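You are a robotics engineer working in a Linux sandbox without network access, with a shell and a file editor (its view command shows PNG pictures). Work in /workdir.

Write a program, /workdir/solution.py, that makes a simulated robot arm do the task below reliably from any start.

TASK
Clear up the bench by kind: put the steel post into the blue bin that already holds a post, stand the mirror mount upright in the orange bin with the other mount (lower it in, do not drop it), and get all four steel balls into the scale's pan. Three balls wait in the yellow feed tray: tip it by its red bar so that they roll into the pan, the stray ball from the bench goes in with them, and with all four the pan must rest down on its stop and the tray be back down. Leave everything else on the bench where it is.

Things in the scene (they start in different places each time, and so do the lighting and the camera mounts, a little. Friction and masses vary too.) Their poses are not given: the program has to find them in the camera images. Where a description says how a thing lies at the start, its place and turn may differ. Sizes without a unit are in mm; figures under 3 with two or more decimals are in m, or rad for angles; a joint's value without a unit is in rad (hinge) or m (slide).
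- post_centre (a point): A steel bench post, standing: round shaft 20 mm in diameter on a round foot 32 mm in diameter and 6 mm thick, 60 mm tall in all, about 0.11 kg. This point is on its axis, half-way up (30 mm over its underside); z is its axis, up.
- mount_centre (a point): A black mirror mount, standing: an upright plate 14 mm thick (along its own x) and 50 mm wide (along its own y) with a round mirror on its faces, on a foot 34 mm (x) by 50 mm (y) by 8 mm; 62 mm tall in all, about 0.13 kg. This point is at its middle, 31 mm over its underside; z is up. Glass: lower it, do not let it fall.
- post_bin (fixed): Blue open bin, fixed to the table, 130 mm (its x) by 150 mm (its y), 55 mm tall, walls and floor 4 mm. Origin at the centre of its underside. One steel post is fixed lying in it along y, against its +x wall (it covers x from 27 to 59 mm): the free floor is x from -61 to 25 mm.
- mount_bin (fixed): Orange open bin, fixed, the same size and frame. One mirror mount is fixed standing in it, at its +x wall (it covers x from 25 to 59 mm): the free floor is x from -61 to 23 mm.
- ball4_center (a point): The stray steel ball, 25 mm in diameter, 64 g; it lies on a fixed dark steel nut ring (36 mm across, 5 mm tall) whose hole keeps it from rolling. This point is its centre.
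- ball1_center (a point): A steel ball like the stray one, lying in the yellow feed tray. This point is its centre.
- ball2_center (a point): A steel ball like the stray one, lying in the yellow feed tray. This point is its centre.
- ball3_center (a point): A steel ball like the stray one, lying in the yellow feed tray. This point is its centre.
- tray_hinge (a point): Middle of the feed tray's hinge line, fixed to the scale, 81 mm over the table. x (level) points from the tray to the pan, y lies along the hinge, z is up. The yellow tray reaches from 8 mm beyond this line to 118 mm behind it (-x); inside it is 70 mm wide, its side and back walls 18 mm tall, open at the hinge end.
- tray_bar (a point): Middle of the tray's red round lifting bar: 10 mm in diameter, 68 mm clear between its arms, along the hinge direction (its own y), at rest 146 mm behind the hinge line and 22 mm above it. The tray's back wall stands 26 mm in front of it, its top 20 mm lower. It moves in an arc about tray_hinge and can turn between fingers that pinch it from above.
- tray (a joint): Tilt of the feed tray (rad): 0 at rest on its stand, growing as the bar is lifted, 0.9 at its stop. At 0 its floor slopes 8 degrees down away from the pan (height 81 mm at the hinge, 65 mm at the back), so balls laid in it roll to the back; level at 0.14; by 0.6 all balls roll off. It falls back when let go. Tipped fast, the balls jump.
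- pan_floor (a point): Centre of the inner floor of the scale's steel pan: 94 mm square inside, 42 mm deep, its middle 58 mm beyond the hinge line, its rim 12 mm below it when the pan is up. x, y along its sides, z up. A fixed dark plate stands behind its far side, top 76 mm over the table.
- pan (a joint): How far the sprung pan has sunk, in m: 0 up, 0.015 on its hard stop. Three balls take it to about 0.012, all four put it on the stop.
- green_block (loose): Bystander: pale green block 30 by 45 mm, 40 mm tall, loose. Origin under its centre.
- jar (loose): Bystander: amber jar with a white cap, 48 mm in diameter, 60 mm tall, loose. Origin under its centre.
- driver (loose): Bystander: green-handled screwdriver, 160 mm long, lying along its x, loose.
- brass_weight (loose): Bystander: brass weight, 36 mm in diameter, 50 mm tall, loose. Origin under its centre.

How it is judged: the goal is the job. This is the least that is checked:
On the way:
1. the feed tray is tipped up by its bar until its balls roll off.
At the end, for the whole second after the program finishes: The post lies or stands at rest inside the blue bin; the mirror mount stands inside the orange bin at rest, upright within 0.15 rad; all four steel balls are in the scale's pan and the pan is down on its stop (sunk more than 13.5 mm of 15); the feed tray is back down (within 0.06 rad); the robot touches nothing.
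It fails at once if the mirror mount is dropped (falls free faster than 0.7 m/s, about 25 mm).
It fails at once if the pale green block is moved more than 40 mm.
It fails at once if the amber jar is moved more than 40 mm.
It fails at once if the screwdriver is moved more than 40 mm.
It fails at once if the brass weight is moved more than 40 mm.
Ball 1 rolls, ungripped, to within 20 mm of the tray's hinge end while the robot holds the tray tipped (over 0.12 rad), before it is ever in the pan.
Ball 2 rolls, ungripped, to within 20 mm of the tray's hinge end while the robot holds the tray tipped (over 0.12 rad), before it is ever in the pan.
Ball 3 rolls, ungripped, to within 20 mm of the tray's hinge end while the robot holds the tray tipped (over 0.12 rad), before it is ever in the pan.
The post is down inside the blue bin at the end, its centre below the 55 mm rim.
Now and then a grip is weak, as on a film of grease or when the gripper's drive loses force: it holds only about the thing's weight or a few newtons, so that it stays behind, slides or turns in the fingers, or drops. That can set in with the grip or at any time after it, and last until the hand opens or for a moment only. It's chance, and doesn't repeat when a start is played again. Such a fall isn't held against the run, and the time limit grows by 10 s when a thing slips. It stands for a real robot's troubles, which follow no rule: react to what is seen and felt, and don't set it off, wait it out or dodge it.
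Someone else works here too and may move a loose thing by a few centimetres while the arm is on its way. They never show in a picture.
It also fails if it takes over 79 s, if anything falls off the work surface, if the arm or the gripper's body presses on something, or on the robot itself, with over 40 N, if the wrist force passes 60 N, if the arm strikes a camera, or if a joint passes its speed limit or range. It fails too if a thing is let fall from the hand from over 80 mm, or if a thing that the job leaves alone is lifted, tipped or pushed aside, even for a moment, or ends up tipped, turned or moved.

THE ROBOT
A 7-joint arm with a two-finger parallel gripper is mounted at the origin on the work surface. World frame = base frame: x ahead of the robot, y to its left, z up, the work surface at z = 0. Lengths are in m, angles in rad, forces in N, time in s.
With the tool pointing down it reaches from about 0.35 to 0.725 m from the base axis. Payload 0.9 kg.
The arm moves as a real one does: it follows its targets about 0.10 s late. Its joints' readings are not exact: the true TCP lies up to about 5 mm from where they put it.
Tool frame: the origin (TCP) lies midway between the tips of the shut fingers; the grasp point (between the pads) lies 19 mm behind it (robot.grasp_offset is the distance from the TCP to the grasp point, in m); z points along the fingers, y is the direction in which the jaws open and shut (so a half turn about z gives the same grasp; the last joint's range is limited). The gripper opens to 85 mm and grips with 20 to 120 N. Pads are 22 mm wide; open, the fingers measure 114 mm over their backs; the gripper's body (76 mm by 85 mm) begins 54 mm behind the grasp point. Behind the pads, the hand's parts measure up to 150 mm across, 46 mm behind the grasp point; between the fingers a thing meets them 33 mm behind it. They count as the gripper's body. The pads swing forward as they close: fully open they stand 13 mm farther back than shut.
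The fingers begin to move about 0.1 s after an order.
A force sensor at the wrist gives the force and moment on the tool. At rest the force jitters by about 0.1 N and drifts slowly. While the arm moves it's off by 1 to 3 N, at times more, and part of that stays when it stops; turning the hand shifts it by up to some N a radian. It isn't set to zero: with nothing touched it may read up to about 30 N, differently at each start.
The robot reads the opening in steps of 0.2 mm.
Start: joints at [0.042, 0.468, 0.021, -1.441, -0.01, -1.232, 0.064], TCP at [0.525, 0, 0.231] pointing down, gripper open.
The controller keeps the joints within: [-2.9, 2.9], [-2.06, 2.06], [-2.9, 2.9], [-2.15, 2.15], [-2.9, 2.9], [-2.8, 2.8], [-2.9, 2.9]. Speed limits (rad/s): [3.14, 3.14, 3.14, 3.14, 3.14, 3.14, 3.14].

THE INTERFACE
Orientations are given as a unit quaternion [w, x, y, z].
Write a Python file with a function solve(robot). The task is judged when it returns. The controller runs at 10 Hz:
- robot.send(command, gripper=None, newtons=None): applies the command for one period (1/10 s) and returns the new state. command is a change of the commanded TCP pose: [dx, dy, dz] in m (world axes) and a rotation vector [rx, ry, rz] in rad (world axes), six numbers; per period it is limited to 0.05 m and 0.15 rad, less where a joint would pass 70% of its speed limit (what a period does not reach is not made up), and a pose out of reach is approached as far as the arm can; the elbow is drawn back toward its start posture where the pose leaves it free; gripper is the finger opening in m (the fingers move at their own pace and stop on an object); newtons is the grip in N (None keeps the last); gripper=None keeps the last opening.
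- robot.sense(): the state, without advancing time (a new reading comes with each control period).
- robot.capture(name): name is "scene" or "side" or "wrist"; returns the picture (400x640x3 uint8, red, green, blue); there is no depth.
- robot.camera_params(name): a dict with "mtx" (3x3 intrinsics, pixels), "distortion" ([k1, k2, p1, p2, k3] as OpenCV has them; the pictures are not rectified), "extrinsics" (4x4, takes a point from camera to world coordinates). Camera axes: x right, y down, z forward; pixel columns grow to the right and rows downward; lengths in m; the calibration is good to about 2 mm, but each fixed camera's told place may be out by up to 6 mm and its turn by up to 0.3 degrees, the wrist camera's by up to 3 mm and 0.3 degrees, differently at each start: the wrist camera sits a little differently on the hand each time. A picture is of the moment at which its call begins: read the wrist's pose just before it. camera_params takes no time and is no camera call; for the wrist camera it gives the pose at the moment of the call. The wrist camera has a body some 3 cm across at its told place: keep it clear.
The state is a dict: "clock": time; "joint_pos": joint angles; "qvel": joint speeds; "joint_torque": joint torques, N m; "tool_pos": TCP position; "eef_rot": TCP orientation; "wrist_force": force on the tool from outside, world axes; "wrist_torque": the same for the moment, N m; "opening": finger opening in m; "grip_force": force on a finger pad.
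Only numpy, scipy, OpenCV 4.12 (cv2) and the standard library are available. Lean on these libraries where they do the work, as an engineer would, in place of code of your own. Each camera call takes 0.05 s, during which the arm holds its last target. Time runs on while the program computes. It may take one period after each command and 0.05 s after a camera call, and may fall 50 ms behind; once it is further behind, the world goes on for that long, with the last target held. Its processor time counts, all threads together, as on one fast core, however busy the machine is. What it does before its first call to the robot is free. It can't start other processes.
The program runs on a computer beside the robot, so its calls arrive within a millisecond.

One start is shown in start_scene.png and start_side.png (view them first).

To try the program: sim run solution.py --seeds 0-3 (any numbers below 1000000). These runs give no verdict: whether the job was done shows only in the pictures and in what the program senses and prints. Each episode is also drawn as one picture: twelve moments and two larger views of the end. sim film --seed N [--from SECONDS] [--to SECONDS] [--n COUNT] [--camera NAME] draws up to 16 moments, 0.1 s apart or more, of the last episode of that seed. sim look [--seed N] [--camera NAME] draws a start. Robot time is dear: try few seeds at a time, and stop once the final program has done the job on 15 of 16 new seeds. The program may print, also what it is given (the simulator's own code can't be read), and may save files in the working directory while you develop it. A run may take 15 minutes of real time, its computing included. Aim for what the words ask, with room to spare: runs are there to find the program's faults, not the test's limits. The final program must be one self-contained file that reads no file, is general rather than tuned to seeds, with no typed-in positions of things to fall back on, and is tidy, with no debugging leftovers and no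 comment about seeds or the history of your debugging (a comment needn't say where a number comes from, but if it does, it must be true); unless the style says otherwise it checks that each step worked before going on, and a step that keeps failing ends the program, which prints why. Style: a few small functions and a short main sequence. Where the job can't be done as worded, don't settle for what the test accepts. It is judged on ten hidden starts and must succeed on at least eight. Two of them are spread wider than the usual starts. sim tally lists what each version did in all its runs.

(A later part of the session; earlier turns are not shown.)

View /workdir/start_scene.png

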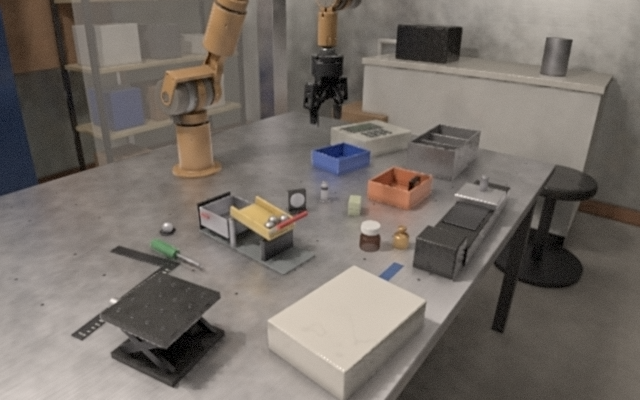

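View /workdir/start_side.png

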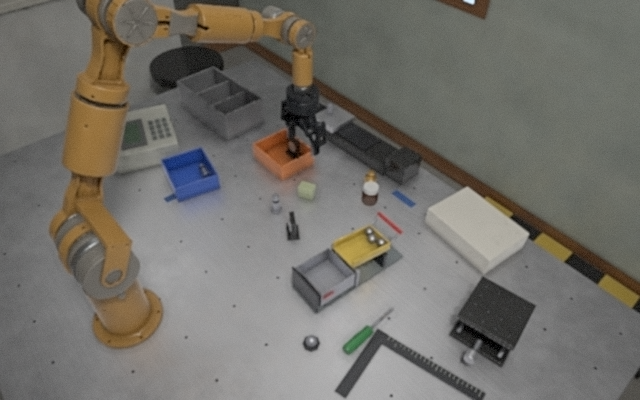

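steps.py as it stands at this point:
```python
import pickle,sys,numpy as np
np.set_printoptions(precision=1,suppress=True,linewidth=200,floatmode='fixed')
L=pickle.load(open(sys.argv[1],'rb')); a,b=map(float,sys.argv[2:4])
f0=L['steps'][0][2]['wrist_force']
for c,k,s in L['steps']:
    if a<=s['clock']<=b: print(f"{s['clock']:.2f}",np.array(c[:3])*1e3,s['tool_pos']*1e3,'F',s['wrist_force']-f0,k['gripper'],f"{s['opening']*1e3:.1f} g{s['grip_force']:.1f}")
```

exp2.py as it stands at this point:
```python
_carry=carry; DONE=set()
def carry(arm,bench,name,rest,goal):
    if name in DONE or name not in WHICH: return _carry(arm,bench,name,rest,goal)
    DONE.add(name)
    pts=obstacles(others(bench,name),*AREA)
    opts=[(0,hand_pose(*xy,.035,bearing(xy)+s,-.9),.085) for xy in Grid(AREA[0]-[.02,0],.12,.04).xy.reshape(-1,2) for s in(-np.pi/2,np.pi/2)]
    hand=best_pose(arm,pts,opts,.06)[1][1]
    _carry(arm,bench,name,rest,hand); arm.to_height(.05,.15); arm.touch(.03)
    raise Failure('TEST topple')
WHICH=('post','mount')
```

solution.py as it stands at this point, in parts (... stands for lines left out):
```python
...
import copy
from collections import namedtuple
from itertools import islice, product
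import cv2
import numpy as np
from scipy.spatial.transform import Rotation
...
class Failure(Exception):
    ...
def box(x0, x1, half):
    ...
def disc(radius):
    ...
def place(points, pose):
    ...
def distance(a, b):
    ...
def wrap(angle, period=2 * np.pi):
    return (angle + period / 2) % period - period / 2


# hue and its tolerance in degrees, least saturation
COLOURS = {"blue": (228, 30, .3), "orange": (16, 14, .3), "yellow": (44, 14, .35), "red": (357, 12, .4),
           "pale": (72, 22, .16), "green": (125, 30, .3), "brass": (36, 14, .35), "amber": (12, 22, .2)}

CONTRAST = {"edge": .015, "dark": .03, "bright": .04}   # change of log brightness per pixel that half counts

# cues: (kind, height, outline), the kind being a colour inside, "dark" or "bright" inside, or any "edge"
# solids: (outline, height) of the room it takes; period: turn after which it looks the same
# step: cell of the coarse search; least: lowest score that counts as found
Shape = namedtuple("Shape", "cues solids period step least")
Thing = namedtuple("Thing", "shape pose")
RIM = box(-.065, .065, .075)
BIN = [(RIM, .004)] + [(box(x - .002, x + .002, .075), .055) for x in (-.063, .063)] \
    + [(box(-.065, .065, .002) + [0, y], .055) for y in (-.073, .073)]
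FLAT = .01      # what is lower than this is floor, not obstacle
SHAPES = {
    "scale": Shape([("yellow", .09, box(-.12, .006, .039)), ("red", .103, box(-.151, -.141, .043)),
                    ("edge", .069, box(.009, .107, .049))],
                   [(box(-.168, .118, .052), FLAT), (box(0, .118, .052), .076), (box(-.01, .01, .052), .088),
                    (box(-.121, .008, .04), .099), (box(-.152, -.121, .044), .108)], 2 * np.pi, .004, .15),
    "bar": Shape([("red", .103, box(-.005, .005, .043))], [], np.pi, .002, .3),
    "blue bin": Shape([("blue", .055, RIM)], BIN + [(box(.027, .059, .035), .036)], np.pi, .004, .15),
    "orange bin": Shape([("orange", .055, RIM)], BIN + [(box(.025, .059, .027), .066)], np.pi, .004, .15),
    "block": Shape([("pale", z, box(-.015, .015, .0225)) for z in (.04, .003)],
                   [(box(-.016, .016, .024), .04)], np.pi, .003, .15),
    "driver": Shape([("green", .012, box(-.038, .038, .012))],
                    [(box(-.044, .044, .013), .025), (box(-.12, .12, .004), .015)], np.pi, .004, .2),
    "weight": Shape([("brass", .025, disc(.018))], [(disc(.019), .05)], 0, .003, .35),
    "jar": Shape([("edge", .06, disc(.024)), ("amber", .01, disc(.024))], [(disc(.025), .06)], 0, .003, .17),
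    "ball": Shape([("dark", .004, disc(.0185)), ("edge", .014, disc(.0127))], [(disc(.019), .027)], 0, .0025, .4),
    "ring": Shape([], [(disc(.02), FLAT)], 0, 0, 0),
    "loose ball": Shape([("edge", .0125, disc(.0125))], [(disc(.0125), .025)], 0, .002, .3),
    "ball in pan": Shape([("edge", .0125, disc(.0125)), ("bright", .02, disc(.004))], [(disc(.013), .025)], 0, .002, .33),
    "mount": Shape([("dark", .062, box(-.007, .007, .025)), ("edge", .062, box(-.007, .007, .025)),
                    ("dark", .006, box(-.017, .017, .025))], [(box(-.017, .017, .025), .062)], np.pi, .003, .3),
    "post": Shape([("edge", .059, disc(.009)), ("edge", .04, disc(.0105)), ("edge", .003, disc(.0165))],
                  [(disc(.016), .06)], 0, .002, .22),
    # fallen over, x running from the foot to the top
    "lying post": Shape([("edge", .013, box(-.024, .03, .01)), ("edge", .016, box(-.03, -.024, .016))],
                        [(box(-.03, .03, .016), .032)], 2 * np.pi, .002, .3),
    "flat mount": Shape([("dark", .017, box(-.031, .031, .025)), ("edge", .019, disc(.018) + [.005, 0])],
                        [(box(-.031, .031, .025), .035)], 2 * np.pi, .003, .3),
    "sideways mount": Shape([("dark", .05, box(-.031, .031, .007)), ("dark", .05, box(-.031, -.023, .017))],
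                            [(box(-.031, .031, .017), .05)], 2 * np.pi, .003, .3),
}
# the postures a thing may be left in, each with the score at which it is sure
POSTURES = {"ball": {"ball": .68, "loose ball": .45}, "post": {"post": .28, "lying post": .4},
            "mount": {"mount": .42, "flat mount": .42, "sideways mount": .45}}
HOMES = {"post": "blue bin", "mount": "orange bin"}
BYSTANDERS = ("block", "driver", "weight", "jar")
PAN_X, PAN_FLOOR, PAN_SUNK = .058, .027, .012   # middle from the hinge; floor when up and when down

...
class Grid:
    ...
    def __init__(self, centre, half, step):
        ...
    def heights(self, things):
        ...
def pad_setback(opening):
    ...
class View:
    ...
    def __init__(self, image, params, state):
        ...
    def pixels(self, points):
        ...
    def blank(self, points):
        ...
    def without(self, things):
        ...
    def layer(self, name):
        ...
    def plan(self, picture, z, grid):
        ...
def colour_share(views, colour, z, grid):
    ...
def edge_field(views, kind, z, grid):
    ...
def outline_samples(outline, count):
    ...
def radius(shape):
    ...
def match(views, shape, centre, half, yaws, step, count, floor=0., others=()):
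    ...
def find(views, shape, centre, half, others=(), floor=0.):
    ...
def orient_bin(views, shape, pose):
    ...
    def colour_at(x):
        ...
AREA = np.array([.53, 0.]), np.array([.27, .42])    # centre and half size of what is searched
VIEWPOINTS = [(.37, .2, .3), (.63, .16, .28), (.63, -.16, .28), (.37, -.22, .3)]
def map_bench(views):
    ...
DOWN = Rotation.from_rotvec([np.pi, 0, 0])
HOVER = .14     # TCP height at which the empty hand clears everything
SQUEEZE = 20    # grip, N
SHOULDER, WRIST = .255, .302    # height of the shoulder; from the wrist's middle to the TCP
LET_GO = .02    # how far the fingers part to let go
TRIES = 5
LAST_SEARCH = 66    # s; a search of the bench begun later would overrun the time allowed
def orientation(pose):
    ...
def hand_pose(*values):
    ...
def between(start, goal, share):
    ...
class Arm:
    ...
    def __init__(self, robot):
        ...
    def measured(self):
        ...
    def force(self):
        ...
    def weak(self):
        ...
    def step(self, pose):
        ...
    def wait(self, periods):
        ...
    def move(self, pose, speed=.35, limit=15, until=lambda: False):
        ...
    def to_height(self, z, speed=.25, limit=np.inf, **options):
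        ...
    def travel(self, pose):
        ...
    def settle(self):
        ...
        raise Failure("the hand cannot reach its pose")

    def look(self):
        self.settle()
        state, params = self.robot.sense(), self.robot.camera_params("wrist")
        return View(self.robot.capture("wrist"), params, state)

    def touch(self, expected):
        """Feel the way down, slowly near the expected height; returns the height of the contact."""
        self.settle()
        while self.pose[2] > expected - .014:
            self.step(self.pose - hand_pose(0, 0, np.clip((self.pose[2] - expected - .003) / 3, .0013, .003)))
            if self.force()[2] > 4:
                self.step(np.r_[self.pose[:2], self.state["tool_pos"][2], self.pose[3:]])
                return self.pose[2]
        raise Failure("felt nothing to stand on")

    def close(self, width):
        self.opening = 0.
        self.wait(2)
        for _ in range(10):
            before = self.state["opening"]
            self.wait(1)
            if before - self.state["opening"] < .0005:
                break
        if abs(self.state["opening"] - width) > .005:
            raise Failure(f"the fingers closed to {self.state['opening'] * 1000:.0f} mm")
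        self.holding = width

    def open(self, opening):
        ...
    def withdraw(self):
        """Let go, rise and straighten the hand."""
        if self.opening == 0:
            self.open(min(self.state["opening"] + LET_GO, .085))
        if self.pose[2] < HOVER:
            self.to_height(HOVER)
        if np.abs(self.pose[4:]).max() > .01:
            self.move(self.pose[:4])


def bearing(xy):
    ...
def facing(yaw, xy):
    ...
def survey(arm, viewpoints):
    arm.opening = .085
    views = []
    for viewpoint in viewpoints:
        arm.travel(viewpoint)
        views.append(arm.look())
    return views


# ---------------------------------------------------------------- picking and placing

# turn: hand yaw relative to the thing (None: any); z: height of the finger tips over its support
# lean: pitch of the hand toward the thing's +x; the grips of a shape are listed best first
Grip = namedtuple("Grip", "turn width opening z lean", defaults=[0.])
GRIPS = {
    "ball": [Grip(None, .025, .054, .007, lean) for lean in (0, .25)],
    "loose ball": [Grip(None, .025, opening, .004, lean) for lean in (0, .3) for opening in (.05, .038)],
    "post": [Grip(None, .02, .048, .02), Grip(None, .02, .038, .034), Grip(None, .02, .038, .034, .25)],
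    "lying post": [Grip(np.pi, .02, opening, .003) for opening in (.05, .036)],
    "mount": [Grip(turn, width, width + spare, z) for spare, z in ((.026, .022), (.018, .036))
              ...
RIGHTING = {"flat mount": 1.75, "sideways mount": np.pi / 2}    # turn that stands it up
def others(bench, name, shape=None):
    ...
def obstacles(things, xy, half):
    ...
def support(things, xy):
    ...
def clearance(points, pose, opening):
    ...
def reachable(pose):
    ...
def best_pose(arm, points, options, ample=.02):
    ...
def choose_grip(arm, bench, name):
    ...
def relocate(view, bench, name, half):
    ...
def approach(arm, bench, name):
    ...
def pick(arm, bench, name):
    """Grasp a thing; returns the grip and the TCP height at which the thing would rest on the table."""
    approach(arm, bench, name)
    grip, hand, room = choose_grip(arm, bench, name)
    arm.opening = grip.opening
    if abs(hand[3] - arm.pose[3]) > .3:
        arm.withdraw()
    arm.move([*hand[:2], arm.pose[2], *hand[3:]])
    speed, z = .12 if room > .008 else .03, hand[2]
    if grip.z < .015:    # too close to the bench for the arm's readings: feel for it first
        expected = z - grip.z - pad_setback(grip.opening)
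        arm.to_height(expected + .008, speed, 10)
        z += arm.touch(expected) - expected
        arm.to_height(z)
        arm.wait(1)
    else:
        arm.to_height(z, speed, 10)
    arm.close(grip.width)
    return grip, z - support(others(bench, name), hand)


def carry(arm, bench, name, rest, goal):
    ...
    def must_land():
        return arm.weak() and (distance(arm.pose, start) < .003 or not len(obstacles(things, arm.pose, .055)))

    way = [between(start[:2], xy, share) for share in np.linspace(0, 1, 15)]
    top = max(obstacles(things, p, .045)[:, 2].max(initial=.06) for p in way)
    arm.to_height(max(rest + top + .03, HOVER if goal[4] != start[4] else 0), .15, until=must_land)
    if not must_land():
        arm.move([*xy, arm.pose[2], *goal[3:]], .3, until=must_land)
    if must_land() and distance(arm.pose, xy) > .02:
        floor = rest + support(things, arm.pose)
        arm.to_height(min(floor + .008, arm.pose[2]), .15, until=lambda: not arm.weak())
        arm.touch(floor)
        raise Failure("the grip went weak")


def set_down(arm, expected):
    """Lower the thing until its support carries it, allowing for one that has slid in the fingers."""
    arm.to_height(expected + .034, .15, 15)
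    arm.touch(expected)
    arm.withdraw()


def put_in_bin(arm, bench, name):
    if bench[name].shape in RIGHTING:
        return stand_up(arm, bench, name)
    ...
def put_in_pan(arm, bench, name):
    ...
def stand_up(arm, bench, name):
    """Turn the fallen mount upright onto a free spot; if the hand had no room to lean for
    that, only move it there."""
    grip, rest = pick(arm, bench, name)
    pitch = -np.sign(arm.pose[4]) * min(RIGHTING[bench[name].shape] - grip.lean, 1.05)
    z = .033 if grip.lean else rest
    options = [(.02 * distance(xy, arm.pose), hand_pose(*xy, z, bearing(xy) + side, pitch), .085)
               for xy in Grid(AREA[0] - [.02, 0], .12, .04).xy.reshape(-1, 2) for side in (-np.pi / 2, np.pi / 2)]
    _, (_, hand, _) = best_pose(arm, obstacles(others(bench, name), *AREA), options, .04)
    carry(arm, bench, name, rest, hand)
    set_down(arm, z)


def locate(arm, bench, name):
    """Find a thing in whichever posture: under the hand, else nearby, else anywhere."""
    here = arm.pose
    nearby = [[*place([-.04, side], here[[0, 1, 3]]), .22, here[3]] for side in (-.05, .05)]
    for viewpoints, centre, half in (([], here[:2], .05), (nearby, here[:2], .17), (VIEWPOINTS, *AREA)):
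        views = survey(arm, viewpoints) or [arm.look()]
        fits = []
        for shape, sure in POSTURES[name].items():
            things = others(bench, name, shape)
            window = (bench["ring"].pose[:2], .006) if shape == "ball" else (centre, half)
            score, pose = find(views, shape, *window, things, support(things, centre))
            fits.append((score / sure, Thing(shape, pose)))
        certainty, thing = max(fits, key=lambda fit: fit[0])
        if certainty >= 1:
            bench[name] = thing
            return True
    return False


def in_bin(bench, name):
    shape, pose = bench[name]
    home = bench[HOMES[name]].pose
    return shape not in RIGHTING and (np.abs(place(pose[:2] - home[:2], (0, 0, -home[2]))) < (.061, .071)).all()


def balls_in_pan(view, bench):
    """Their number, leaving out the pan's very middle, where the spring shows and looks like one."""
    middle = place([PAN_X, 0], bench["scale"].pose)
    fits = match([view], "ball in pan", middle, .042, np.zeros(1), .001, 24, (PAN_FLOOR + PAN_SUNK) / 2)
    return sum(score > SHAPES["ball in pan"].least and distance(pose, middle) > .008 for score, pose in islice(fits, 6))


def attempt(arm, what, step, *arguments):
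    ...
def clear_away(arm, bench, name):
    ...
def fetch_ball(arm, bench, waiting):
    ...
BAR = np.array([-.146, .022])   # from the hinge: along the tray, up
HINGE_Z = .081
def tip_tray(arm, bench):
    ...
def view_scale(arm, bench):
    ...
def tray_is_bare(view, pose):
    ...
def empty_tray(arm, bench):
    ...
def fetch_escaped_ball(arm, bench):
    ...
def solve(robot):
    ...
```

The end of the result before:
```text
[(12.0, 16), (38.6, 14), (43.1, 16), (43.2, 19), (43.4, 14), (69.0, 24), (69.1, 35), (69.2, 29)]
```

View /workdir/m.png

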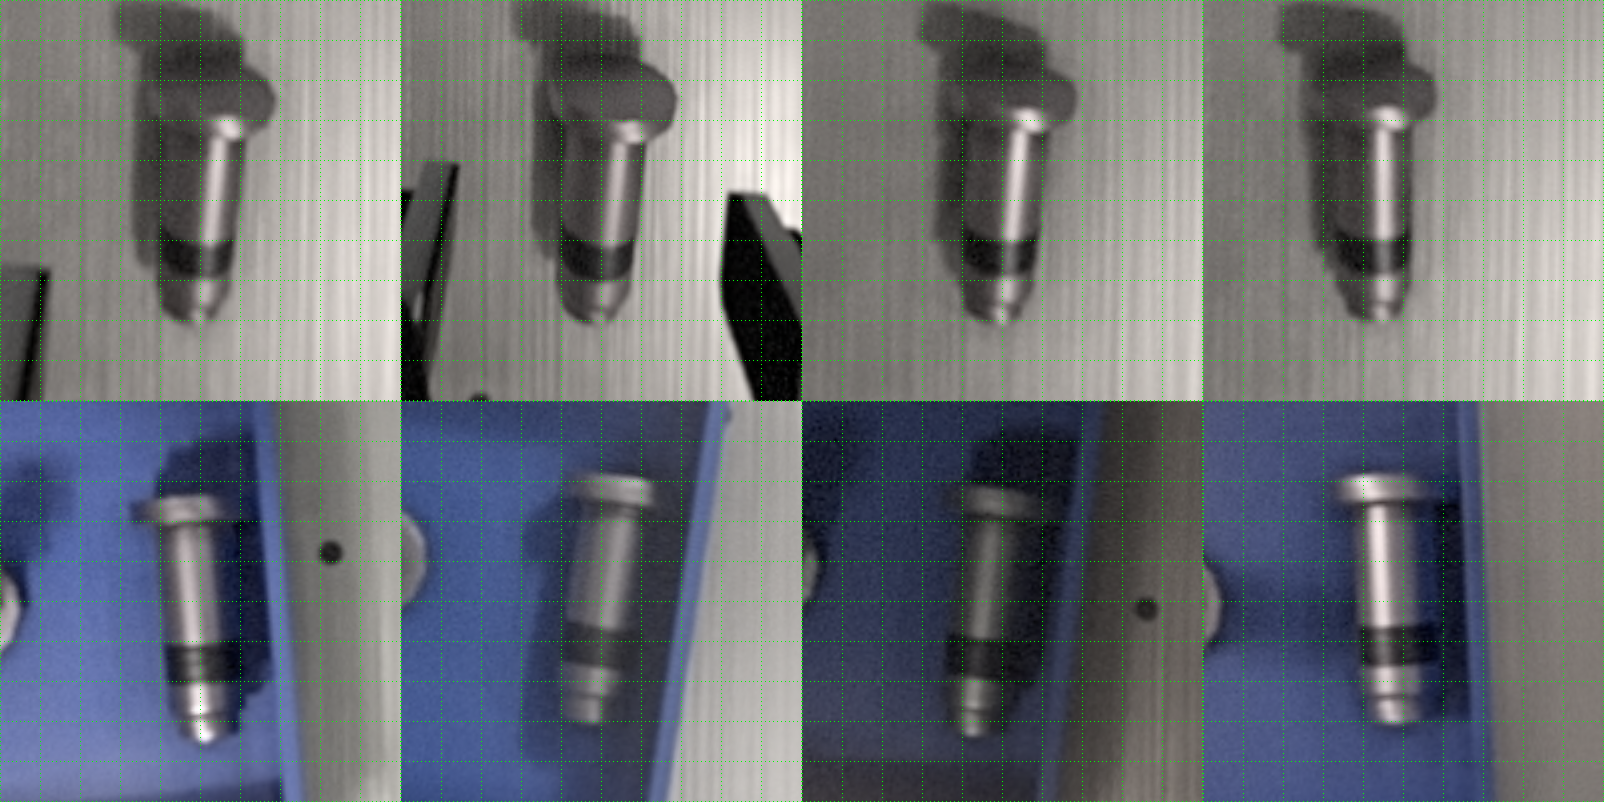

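```bash
cd /workdir; python3 steps.py data/run_f_326807903.pkl 62.5 63.6; python3 steps.py data/run_f_326807903.pkl 68.3 69.6; cat > t8.py <<'E'
from solution import *; import solution as S_, pickle,glob,sys
from multiprocessing import Pool
L=pickle.load(open('data/run_f_327382199.pkl','rb'))
pos=[(View(*L['shots'][i][1:]),np.array([.6265,.070]) if i<24 else None,0) for i in (10,11,12,17,18,19,20,21,23)]
neg=[]
for f in sorted(glob.glob('data/run_*')):
    L=pickle.load(open(f,'rb')); b=L['finds'][1][7][1]
    for x in L['finds']:
        if x[2]=='post' and x[1]==1 and x[7][0]>.36 and '327382199' not in f:
            v=View(*L['shots'][x[0]-1][1:])
            if v.eye[2]>.26: neg.append((v,x[3],[Thing(*t) for t in x[5]],x[6]))
            if x[6]>0: pos.append((v,place([.043,0],b),.006))
band=("dark",.018,box(.008,.017,.009)); sh=("bright",.02,box(-.024,.008,.005)); wh=("edge",.012,box(-.024,.028,.01)); hd=("bright",.018,box(.017,.028,.005)); sh2=("bright",.02,box(-.028,.008,.004))
opts={'bs':[band,sh],'bsw':[band,sh,wh],'bshw':[band,sh,hd,wh],'bsh':[band,sh,hd],'bs2hw':[band,sh2,hd,wh]}
def ev(k):
    SHAPES['lying post']=SHAPES['lying post']._replace(cues=opts[k]); o=k+' '
    for v,t,fl in pos:
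        s,p=find([v],'lying post',t[:2],.04,floor=fl); o+=f'{s:.2f}({distance(p,t)*1e3:.0f},{p[2]:.1f}) '
    return o+'\n neg '+str(np.sort([find([v],'lying post',c,.05,ot,fl)[0] for v,c,ot,fl in neg])[::-1][:6].round(2))
with Pool(4) as P: print(*P.map(ev,opts),sep='\n')
E
OPENBLAS_NUM_THREADS=1 python3 t8.py
```

```text
62.50 [  0.0   0.0 -10.0] [391.4 -26.8  44.9] F [ 0.5 -0.2  0.3] 0.076 76.0 g0.0
62.60 [ 0.0  0.0 -8.3] [391.3 -26.8  35.2] F [-0.7 -0.6 -0.0] 0.076 76.0 g0.0
62.70 [ 0.0  0.0 -5.0] [391.2 -26.8  27.4] F [ 0.4 -0.7 -0.2] 0.076 76.0 g0.0
62.80 [ 0.0  0.0 -1.7] [391.2 -26.8  22.9] F [ 0.6 -0.2 -0.1] 0.076 76.0 g0.0
62.90 [0.0 0.0 0.0] [391.3 -26.8  21.6] F [ 0.0 -0.9  0.3] 0.0 76.0 g0.0
63.00 [0.0 0.0 0.0] [391.3 -26.8  21.6] F [ 0.0 -0.7  0.4] 0.0 63.2 g0.0
63.10 [0.0 0.0 0.0] [391.2 -26.8  21.7] F [-2.1 -0.6  4.3] 0.0 49.8 g20.6
63.20 [0.0 0.0 0.0] [391.2 -26.8  21.8] F [ 1.3 -0.7  2.2] 0.0 49.8 g20.8
63.30 [0.0 0.0 2.3] [391.0 -26.8  21.8] F [ 0.4 -0.6 -0.7] 0.0 49.8 g20.9
63.40 [0.0 0.0 6.9] [388.8 -26.8  22.9] F [-0.7 -1.0 -1.2] 0.0 49.8 g21.0
63.50 [ 0.0  0.0 11.4] [388.9 -26.7  30.3] F [ 0.4 -0.2 -1.1] 0.0 49.8 g21.0
63.60 [ 0.0  0.0 13.7] [390.1 -26.3  42.8] F [ 0.4 -1.3 -2.1] 0.0 49.8 g21.0
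68.30 [ 0.0  0.0 -1.3] [429.0 271.7  25.2] F [ 0.5 -0.5  2.2] 0.0 49.8 g21.4
68.40 [ 0.0  0.0 -1.3] [429.3 271.6  24.2] F [-0.2 -0.5  2.7] 0.0 49.8 g22.0
68.50 [ 0.0  0.0 -1.3] [429.2 271.7  22.8] F [-0.5 -0.8  2.2] 0.0 49.8 g22.4
68.60 [ 0.0  0.0 -1.3] [429.1 271.7  21.4] F [-0.7 -0.4  2.0] 0.0 49.8 g22.5
68.70 [ 0.0  0.0 -1.3] [429.0 271.7  20.0] F [-0.6 -0.1  2.4] 0.0 49.8 g22.5
68.80 [ 0.0  0.0 -1.3] [428.9 271.7  18.6] F [-0.3 -0.3  2.5] 0.0 49.8 g22.6
68.90 [ 0.0  0.0 -1.3] [428.9 271.7  17.3] F [ 0.1 -0.4  2.9] 0.0 49.8 g22.6
69.00 [ 0.0  0.0 -1.3] [429.0 271.7  17.0] F [-5.8 -1.0 23.0] 0.0 49.8 g24.8
69.10 [0.0 0.0 1.7] [429.0 271.8  16.9] F [-9.8 -1.6 33.9] 0.0 49.8 g25.8
69.20 [0.0 0.0 0.0] [429.0 271.8  16.9] F [-7.5 -1.2 28.1] 0.069755 49.8 g25.4
69.30 [0.0 0.0 0.0] [428.4 271.7  15.8] F [-0.1 -0.3  0.2] 0.069755 62.8 g0.0
69.40 [0.0 0.0 0.0] [428.2 271.3  15.4] F [-0.2 -0.2  0.0] 0.069755 69.8 g0.0
69.50 [0.0 0.0 4.1] [428.4 271.2  15.5] F [-0.0 -0.8 -0.5] 0.069755 69.8 g0.0
69.60 [ 0.0  0.0 12.3] [427.3 270.4  20.2] F [ 0.4  0.0 -1.1] 0.069755 69.8 g0.0
bs 0.69(2,1.8) 0.68(2,1.8) 0.61(1,1.7) 0.67(2,1.8) 0.70(2,1.8) 0.58(1,1.8) 0.70(2,1.8) 0.70(2,1.8) 0.57(1,1.8) 0.70(4,1.5) 0.65(2,1.7) 0.71(2,1.4) 0.60(3,1.7) 0.69(1,1.5) 0.65(2,1.7) 0.77(2,1.5) 
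 neg [0.39 0.39 0.38 0.36 0.36 0.35]
bsw 0.58(1,1.7) 0.56(1,1.7) 0.53(1,1.7) 0.60(1,1.7) 0.61(2,1.7) 0.53(1,1.7) 0.60(2,1.7) 0.63(2,1.7) 0.52(1,1.7) 0.61(3,1.6) 0.56(3,1.7) 0.64(1,1.4) 0.48(2,1.7) 0.60(1,1.5) 0.56(3,1.7) 0.62(3,1.5) 
 neg [0.36 0.36 0.35 0.33 0.31 0.3 ]
bshw 0.45(1,1.7) 0.42(2,1.7) 0.33(1,1.6) 0.36(3,-1.4) 0.50(1,1.7) 0.29(2,1.6) 0.49(1,1.7) 0.51(2,1.7) 0.32(1,1.6) 0.59(3,1.5) 0.55(3,1.7) 0.58(1,1.4) 0.46(2,1.7) 0.54(1,1.5) 0.55(3,1.7) 0.59(3,1.5) 
 neg [0.3  0.28 0.28 0.26 0.25 0.23]
bsh 0.47(3,1.7) 0.45(2,1.7) 0.36(2,2.1) 0.38(2,2.1) 0.51(3,1.7) 0.35(3,2.1) 0.50(3,1.7) 0.50(3,1.7) 0.36(3,2.1) 0.65(3,1.5) 0.61(3,1.7) 0.59(1,1.4) 0.52(2,1.7) 0.57(1,1.5) 0.60(3,1.7) 0.66(2,1.5) 
 neg [0.34 0.34 0.33 0.33 0.31 0.3 ]
bs2hw 0.46(1,1.7) 0.42(1,1.7) 0.33(1,1.6) 0.42(2,1.7) 0.51(1,1.7) 0.31(23,-1.6) 0.49(1,1.7) 0.51(2,1.7) 0.32(23,-1.6) 0.60(3,1.5) 0.60(3,1.7) 0.61(1,1.4) 0.48(2,1.7) 0.60(2,1.5) 0.60(3,1.7) 0.63(3,1.5) 
 neg [0.28 0.27 0.26 0.24 0.24 0.22]
```

```bash
cd /workdir; python3 - <<'E'
s=open('solution.py').read()
def rep(a,b):
    global s
    assert s.count(a)>=1,a
    s=s.replace(a,b)
rep('''[("edge", .013, box(-.024, .03, .01)), ("edge", .016, box(-.03, -.024, .016))],
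                        [(box(-.03, .03, .016), .032)], 2 * np.pi, .002, .3)''','''[("dark", .018, box(.008, .017, .009)), ("bright", .02, box(-.024, .008, .005)),
                         ("edge", .012, box(-.024, .028, .01))],
                        [(box(-.03, .03, .016), .032)], 2 * np.pi, .002, .33)''')
a=s.index("# the postures a thing"); b=s.index("HOMES =")
s=s[:a]+'''# the postures a thing may be left in, the most telling first, each with the score at which it is sure
POSTURES = {"ball": {"ball": .68, "loose ball": .45}, "post": {"lying post": .43, "post": .28},
            "mount": {"flat mount": .47, "sideways mount": .54, "mount": .35}}
'''+s[b:]
a=s.index("def locate("); b=s.index("def in_bin")
s=s[:a]+'''def within_reach(xy):
    """The nearest place to xy over which the hand can look down from high up."""
    return xy * np.clip(np.hypot(*xy), .38, .66) / np.hypot(*xy)


def locate(arm, bench, name):
    """Find a thing in whichever posture: under the hand, else nearby, else anywhere."""
    here = arm.pose[[0, 1, 3]]
    nearby = [[*within_reach(place([-.03, side], here)), .22, here[2]] for side in (-.05, .05)]
    for viewpoints, centre, half in (([], here[:2], .06), (nearby, here[:2], .18), (VIEWPOINTS, *AREA)):
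        views = survey(arm, viewpoints) or [arm.look()]
        for shape, sure in POSTURES[name].items():
            things = others(bench, name, shape)
            window = (bench["ring"].pose[:2], .006) if shape == "ball" else (centre, half)
            score, pose = find(views, shape, *window, things, support(things, centre))
            if score >= sure:
                bench[name] = Thing(shape, pose)
                return True
    return False


'''+s[b:]
a=s.index("    def touch("); b=s.index("    def close(")
s=s[:a]+'''    def touch(self, expected, beyond):
        """Feel the way down, slowly near the expected height and at most `beyond` below it.
        Returns the height of the contact, or None if none was felt."""
        self.settle()
        while self.pose[2] > expected - beyond:
            pace = np.clip((self.pose[2] - expected - .003) / 3, .0012, .003)
            self.step(self.pose - hand_pose(0, 0, pace))
            if self.force()[2] > (2.5 if pace < .002 else 4):
                z = self.state["tool_pos"][2]
                self.step(np.r_[self.pose[:2], z + .001, self.pose[3:]])
                return z
        return None

'''+s[b:]
rep('''        z += arm.touch(expected) - expected
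''','''        contact = arm.touch(expected, .014)
        if contact is None:
            raise Failure("did not feel the bench")
        z += contact - expected
''')
rep("arm.touch(floor)","arm.touch(floor, .001)")
rep('''def set_down(arm, expected):
    """Lower the thing until its support carries it, allowing for one that has slid in the fingers."""
    arm.to_height(expected + .034, .15, 15)
    arm.touch(expected)''','''def set_down(arm, expected):
    """Lower the thing until its support carries it. One that has slid down in the fingers lands
    early; in a weak grip the landing may not be felt, so the hand goes little further than it should."""
    arm.to_height(expected + .034, .15, 15)
    arm.touch(expected, .006)''')
rep("((.026, .022), (.018, .036))","((.026, .025), (.018, .036))")
rep("Grip(None, .02, .048, .02)","Grip(None, .02, .048, .023)")
rep("np.abs(self.pose[4:]).max() > .01","abs(self.pose[4]) > .01")
rep("distance(pose, middle) > .008","distance(pose, middle) > .006")
rep("z = .033 if grip.lean","z = .031 if grip.lean")
open('solution.py','w').write(s)
E
cat > exp2.py <<'E'
_carry=carry; DONE=set()
def carry(arm,bench,name,rest,goal):
    if name in DONE or name not in WHICH: return _carry(arm,bench,name,rest,goal)
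    DONE.add(name)
    if name=='ball':
        arm.to_height(rest+.072,.15); start=arm.pose; way=(goal-start)[:2]; way/=np.hypot(*way)
        for k in range(12):
            if k==3: arm.opening=.04
            if k==4: arm.opening=0.
            arm.step(arm.pose+hand_pose(*(way*min(k+1,3)*.007*(k<6))))
    pts=obstacles(others(bench,name),*AREA)
    opts=[(0,hand_pose(*xy,.035,bearing(xy)+s,-1.05),.085) for xy in Grid(AREA[0]-[.02,0],.12,.04).xy.reshape(-1,2) for s in(-np.pi/2,np.pi/2)]
    hand=best_pose(arm,pts,opts,.06)[1][1]
    _carry(arm,bench,name,rest,hand); arm.to_height(.05,.15); arm.touch(.035,.02)
    raise Failure('TEST topple')
E
(cat solution.py; echo; echo "TAG='g'; VERBOSE=1; WHICH=('ball','post')"; cat exp2.py hook.py) > dev2.py
(cat solution.py; echo; echo "TAG='h'; VERBOSE=1; WHICH=('mount',); GRIPS['mount']=GRIPS['mount'][1:2]"; cat exp2.py; cat <<'E'
_step=Arm.step; N=[0]
def step(self,pose):
    if self.holding==.01:
        N[0]+=1
        if N[0]==6: self.opening=.03
        if N[0]==9: self.opening=0.
    _step(self,pose)
Arm.step=step
E
cat hook.py) > dev3.py
sim run dev2.py --seeds 15,16 > data/out_g.txt & sim run dev3.py --seeds 17 > data/out_h.txt; wait; grep -hv shot4 data/out_g.txt data/out_h.txt
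```

```text
seed 15: ran (79.52 s, 0.97 s of it while the program computed)
  peaks (forces smoothed over 0.04 s; joint_speed as a share of its limit): {'wrist_N': 21.68, 'joint_speed': 0.59}
  printed:
    data/run_g_663264497.pkl
      t=8.7 shot5 ball 0.88 [0.432 0.189 0.   ] [-1.5 -1. ]
      t=9.7 shot6 ball 0.68 [0.432 0.189 0.   ] [0. 0.]
    ball: it slipped from the fingers
      t=15.5 shot7 ball 0.57 [0.43 0.19 0.  ] [-3.5  0. ]
      t=15.5 shot7 loose ball 0.59 [0.4406 0.0965 0.    ] [-2. 12.]
      t=16.4 shot8 post 0.37 [0.514 0.016 0.   ] [-1.  0.]
      t=16.4 shot8 loose ball 0.56 [0.4406 0.0945 0.    ] [ 0. -2.]
      t=17.5 shot9 loose ball 0.58 [0.4416 0.0955 0.    ] [1. 1.]
      pan 1 [(0.59, 14), (0.21, 35), (0.18, 42), (0.17, 55), (0.13, 44), (0.13, 46)] bare False
      t=26.7 shot11 mount 0.62 [ 0.538  -0.083  -0.5289] [ 1. -1.]
      t=26.7 shot11 post 0.43 [0.517 0.014 0.   ] [ 3. -2.]
      t=27.6 shot12 post 0.40 [0.517 0.014 0.   ] [0. 0.]
    post: TEST topple
      t=37.5 shot13 lying post 0.43 [0.394  0.022  1.5755] [ 4. 22.]
      t=37.9 shot14 lying post 0.48 [0.394  0.022  1.5755] [0. 0.]
      t=39.0 shot15 lying post 0.28 [0.394  0.022  1.6008] [-0.  0.]
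      t=40.1 shot16 lying post 0.47 [0.394  0.022  1.5755] [0. 0.]
      t=41.2 shot17 lying post 0.31 [0.394  0.022  1.6008] [-0.  0.]
      t=42.3 shot18 lying post 0.45 [0.394  0.022  1.5755] [0. 0.]
      t=43.4 shot19 lying post 0.32 [0.394  0.022  1.6008] [-0.  0.]
    post: lost sight of the post
      t=44.3 shot20 lying post 0.43 [0.394  0.021  1.5755] [ 0. -1.]
      t=44.8 shot21 lying post 0.46 [0.394  0.021  1.5755] [0. 0.]
      t=45.8 shot22 lying post 0.33 [0.394  0.022  1.5755] [-0.  1.]
      t=56.2 shot23 lying post 0.67 [ 0.5361  0.3537 -1.7542] [-2. -0.]
      t=58.2 shot24 mount 0.66 [ 0.539  -0.084  -0.5289] [ 1. -1.]
      t=59.1 shot25 mount 0.65 [ 0.539  -0.085  -0.5289] [ 0. -1.]
      t=66.9 shot26 flat mount 0.32 [0.645  0.2091 0.0223] [-12.   2.]
      t=66.9 shot26 sideways mount 0.39 [0.679  0.2161 1.5359] [22.  9.]
      t=66.9 shot26 mount 0.60 [ 0.657   0.2101 -0.0451] [0. 3.]
      t=68.9 shot27 bar 0.81 [ 0.699  -0.2542  0.0231] [ 2. -4.]
      t=78.2 shot28 bar 0.81 [ 0.698  -0.2532  0.0231] [ 1. -3.]
      pan 4 [(0.68, 9), (0.61, 29), (0.59, 48), (0.59, 38), (0.27, 38), (0.2, 28)] bare True
seed 16: ran (39.27 s, 2.67 s of it while the program computed)
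  peaks (forces smoothed over 0.04 s; joint_speed as a share of its limit): {'wrist_N': 13.84, 'joint_speed': 0.47}; upsets: ['post was moved 20 mm at 0.6 s']
  printed:
    data/run_g_663286727.pkl
      t=8.5 shot5 post 0.39 [ 0.53  -0.004  0.   ] [-4.  2.]
      t=8.5 shot5 ball 0.88 [ 0.432  -0.0125  0.    ] [1.  2.5]
    ball: it slipped from the fingers
      pan 1 [(0.55, 27), (0.19, 48), (0.17, 50), (0.16, 52), (0.14, 38), (0.14, 40)] bare False
      t=17.2 shot7 block 0.19 [0.582  0.052  0.5093] [3. 2.]
      t=17.2 shot7 post 0.35 [ 0.534 -0.006  0.   ] [ 4. -2.]
      t=18.1 shot8 post 0.37 [ 0.534 -0.005  0.   ] [0. 1.]
    post: TEST topple
      t=28.3 shot9 lying post 0.11 [ 0.457 -0.014  3.089] [27. 26.]
      t=28.3 shot9 post 0.09 [ 0.419 -0.032  0.   ] [-11.   8.]
      t=30.2 shot11 lying post 0.16 [0.564  0.072  1.1215] [134. 112.]
      t=30.2 shot11 post 0.15 [0.427 0.134 0.   ] [ -3. 174.]
      t=37.9 shot15 lying post 0.25 [ 0.431  -0.36   -2.9146] 
      t=38.0 shot15 post 0.27 [ 0.767 -0.109  0.   ] 
    stopped: cannot find the post any more
seed 15 drawn, picture: /workdir/pics/film_28_15.png
seed 16 drawn, picture: /workdir/pics/film_28_16.png
2 run
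seed 17: ran (70.6 s, 1.2 s of it while the program computed)
  peaks (forces smoothed over 0.04 s; joint_speed as a share of its limit): {'wrist_N': 13.52, 'joint_speed': 0.38}
  printed:
    data/run_h_662830172.pkl
      t=8.4 shot5 mount 0.28 [0.439  0.034  0.4386] [4. 1.]
      t=8.4 shot5 ball 0.91 [0.5465 0.0575 0.    ] [0.5 0. ]
      t=9.4 shot6 ball 0.79 [0.5465 0.0575 0.    ] [0. 0.]
      pan 1 [(0.57, 18), (0.28, 37), (0.21, 46), (0.16, 40), (0.12, 50), (0.12, 24)] bare False
      t=19.6 shot8 block 0.23 [ 0.453 -0.086 -1.03 ] [ 5. 10.]
      t=19.6 shot8 post 0.47 [ 0.407 -0.172  0.   ] [-3. -2.]
      t=20.6 shot9 post 0.48 [ 0.406 -0.172  0.   ] [-1.  0.]
      t=29.0 shot10 lying post 0.52 [0.5238 0.283  1.5755] [ 29. -30.]
      t=30.5 shot11 block 0.36 [ 0.449  -0.098   0.5509] [ -4. -12.]
      t=30.5 shot11 mount 0.65 [0.433  0.031  0.2898] [-2. -2.]
      t=31.3 shot12 mount 0.74 [0.433 0.031 0.327] [0. 0.]
    mount: it slipped from the fingers
      t=34.5 shot13 flat mount 0.25 [ 0.431   0.025  -0.8534] [-2. -6.]
      t=34.5 shot13 sideways mount 0.41 [0.433  0.029  1.8859] [-0. -2.]
      t=34.5 shot13 mount 0.67 [0.431 0.032 0.327] [-2.  1.]
      t=34.9 shot14 mount 0.64 [0.432  0.032  0.3642] [1. 0.]
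      t=35.8 shot15 mount 0.69 [0.432 0.032 0.327] [0. 0.]
    mount: the grip went weak
      t=40.8 shot16 flat mount 0.29 [0.43  0.034 1.576] [-2.  2.]
      t=40.8 shot16 sideways mount 0.41 [0.435  0.03   1.9814] [ 3. -2.]
      t=40.8 shot16 mount 0.67 [0.432  0.033  0.3642] [-0.  1.]
      t=41.3 shot17 mount 0.63 [0.432 0.033 0.327] [0. 0.]
      t=42.1 shot18 mount 0.78 [0.432 0.032 0.327] [ 0. -1.]
      t=49.9 shot19 flat mount 0.28 [0.679  0.1571 0.9827] [11. -2.]
      t=49.9 shot19 sideways mount 0.38 [ 0.676   0.1491 -2.9507] [  8. -10.]
      t=49.9 shot19 mount 0.34 [ 0.668   0.1611 -1.5708] [0. 2.]
      t=51.7 shot21 flat mount 0.32 [ 0.674   0.1491 -1.2207] [  6. -10.]
      t=51.8 shot21 sideways mount 0.34 [ 0.665   0.1481 -3.1098] [ -3. -11.]
      t=51.9 shot21 mount 0.55 [ 0.671   0.1571 -1.5336] [ 3. -2.]
      t=54.0 shot22 bar 0.82 [ 0.6192 -0.3108 -0.1328] [-3. -4.]
    tray: it slipped from the fingers
      t=58.9 shot23 bar 0.72 [ 0.6172 -0.3118 -0.1155] [-5. -5.]
      pan 1 [(0.65, 19), (0.29, 50), (0.24, 41), (0.2, 39), (0.19, 52), (0.15, 38)] bare False
      t=60.0 shot24 bar 0.81 [ 0.6192 -0.3108 -0.1328] [-3. -4.]
      t=69.3 shot25 bar 0.70 [ 0.6172 -0.3118 -0.1155] [-5. -5.]
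      pan 4 [(0.58, 47), (0.55, 48), (0.55, 37), (0.49, 12), (0.31, 10), (0.22, 49)] bare True
seed 17 drawn, picture: /workdir/pics/film_26_17.png
1 run
```

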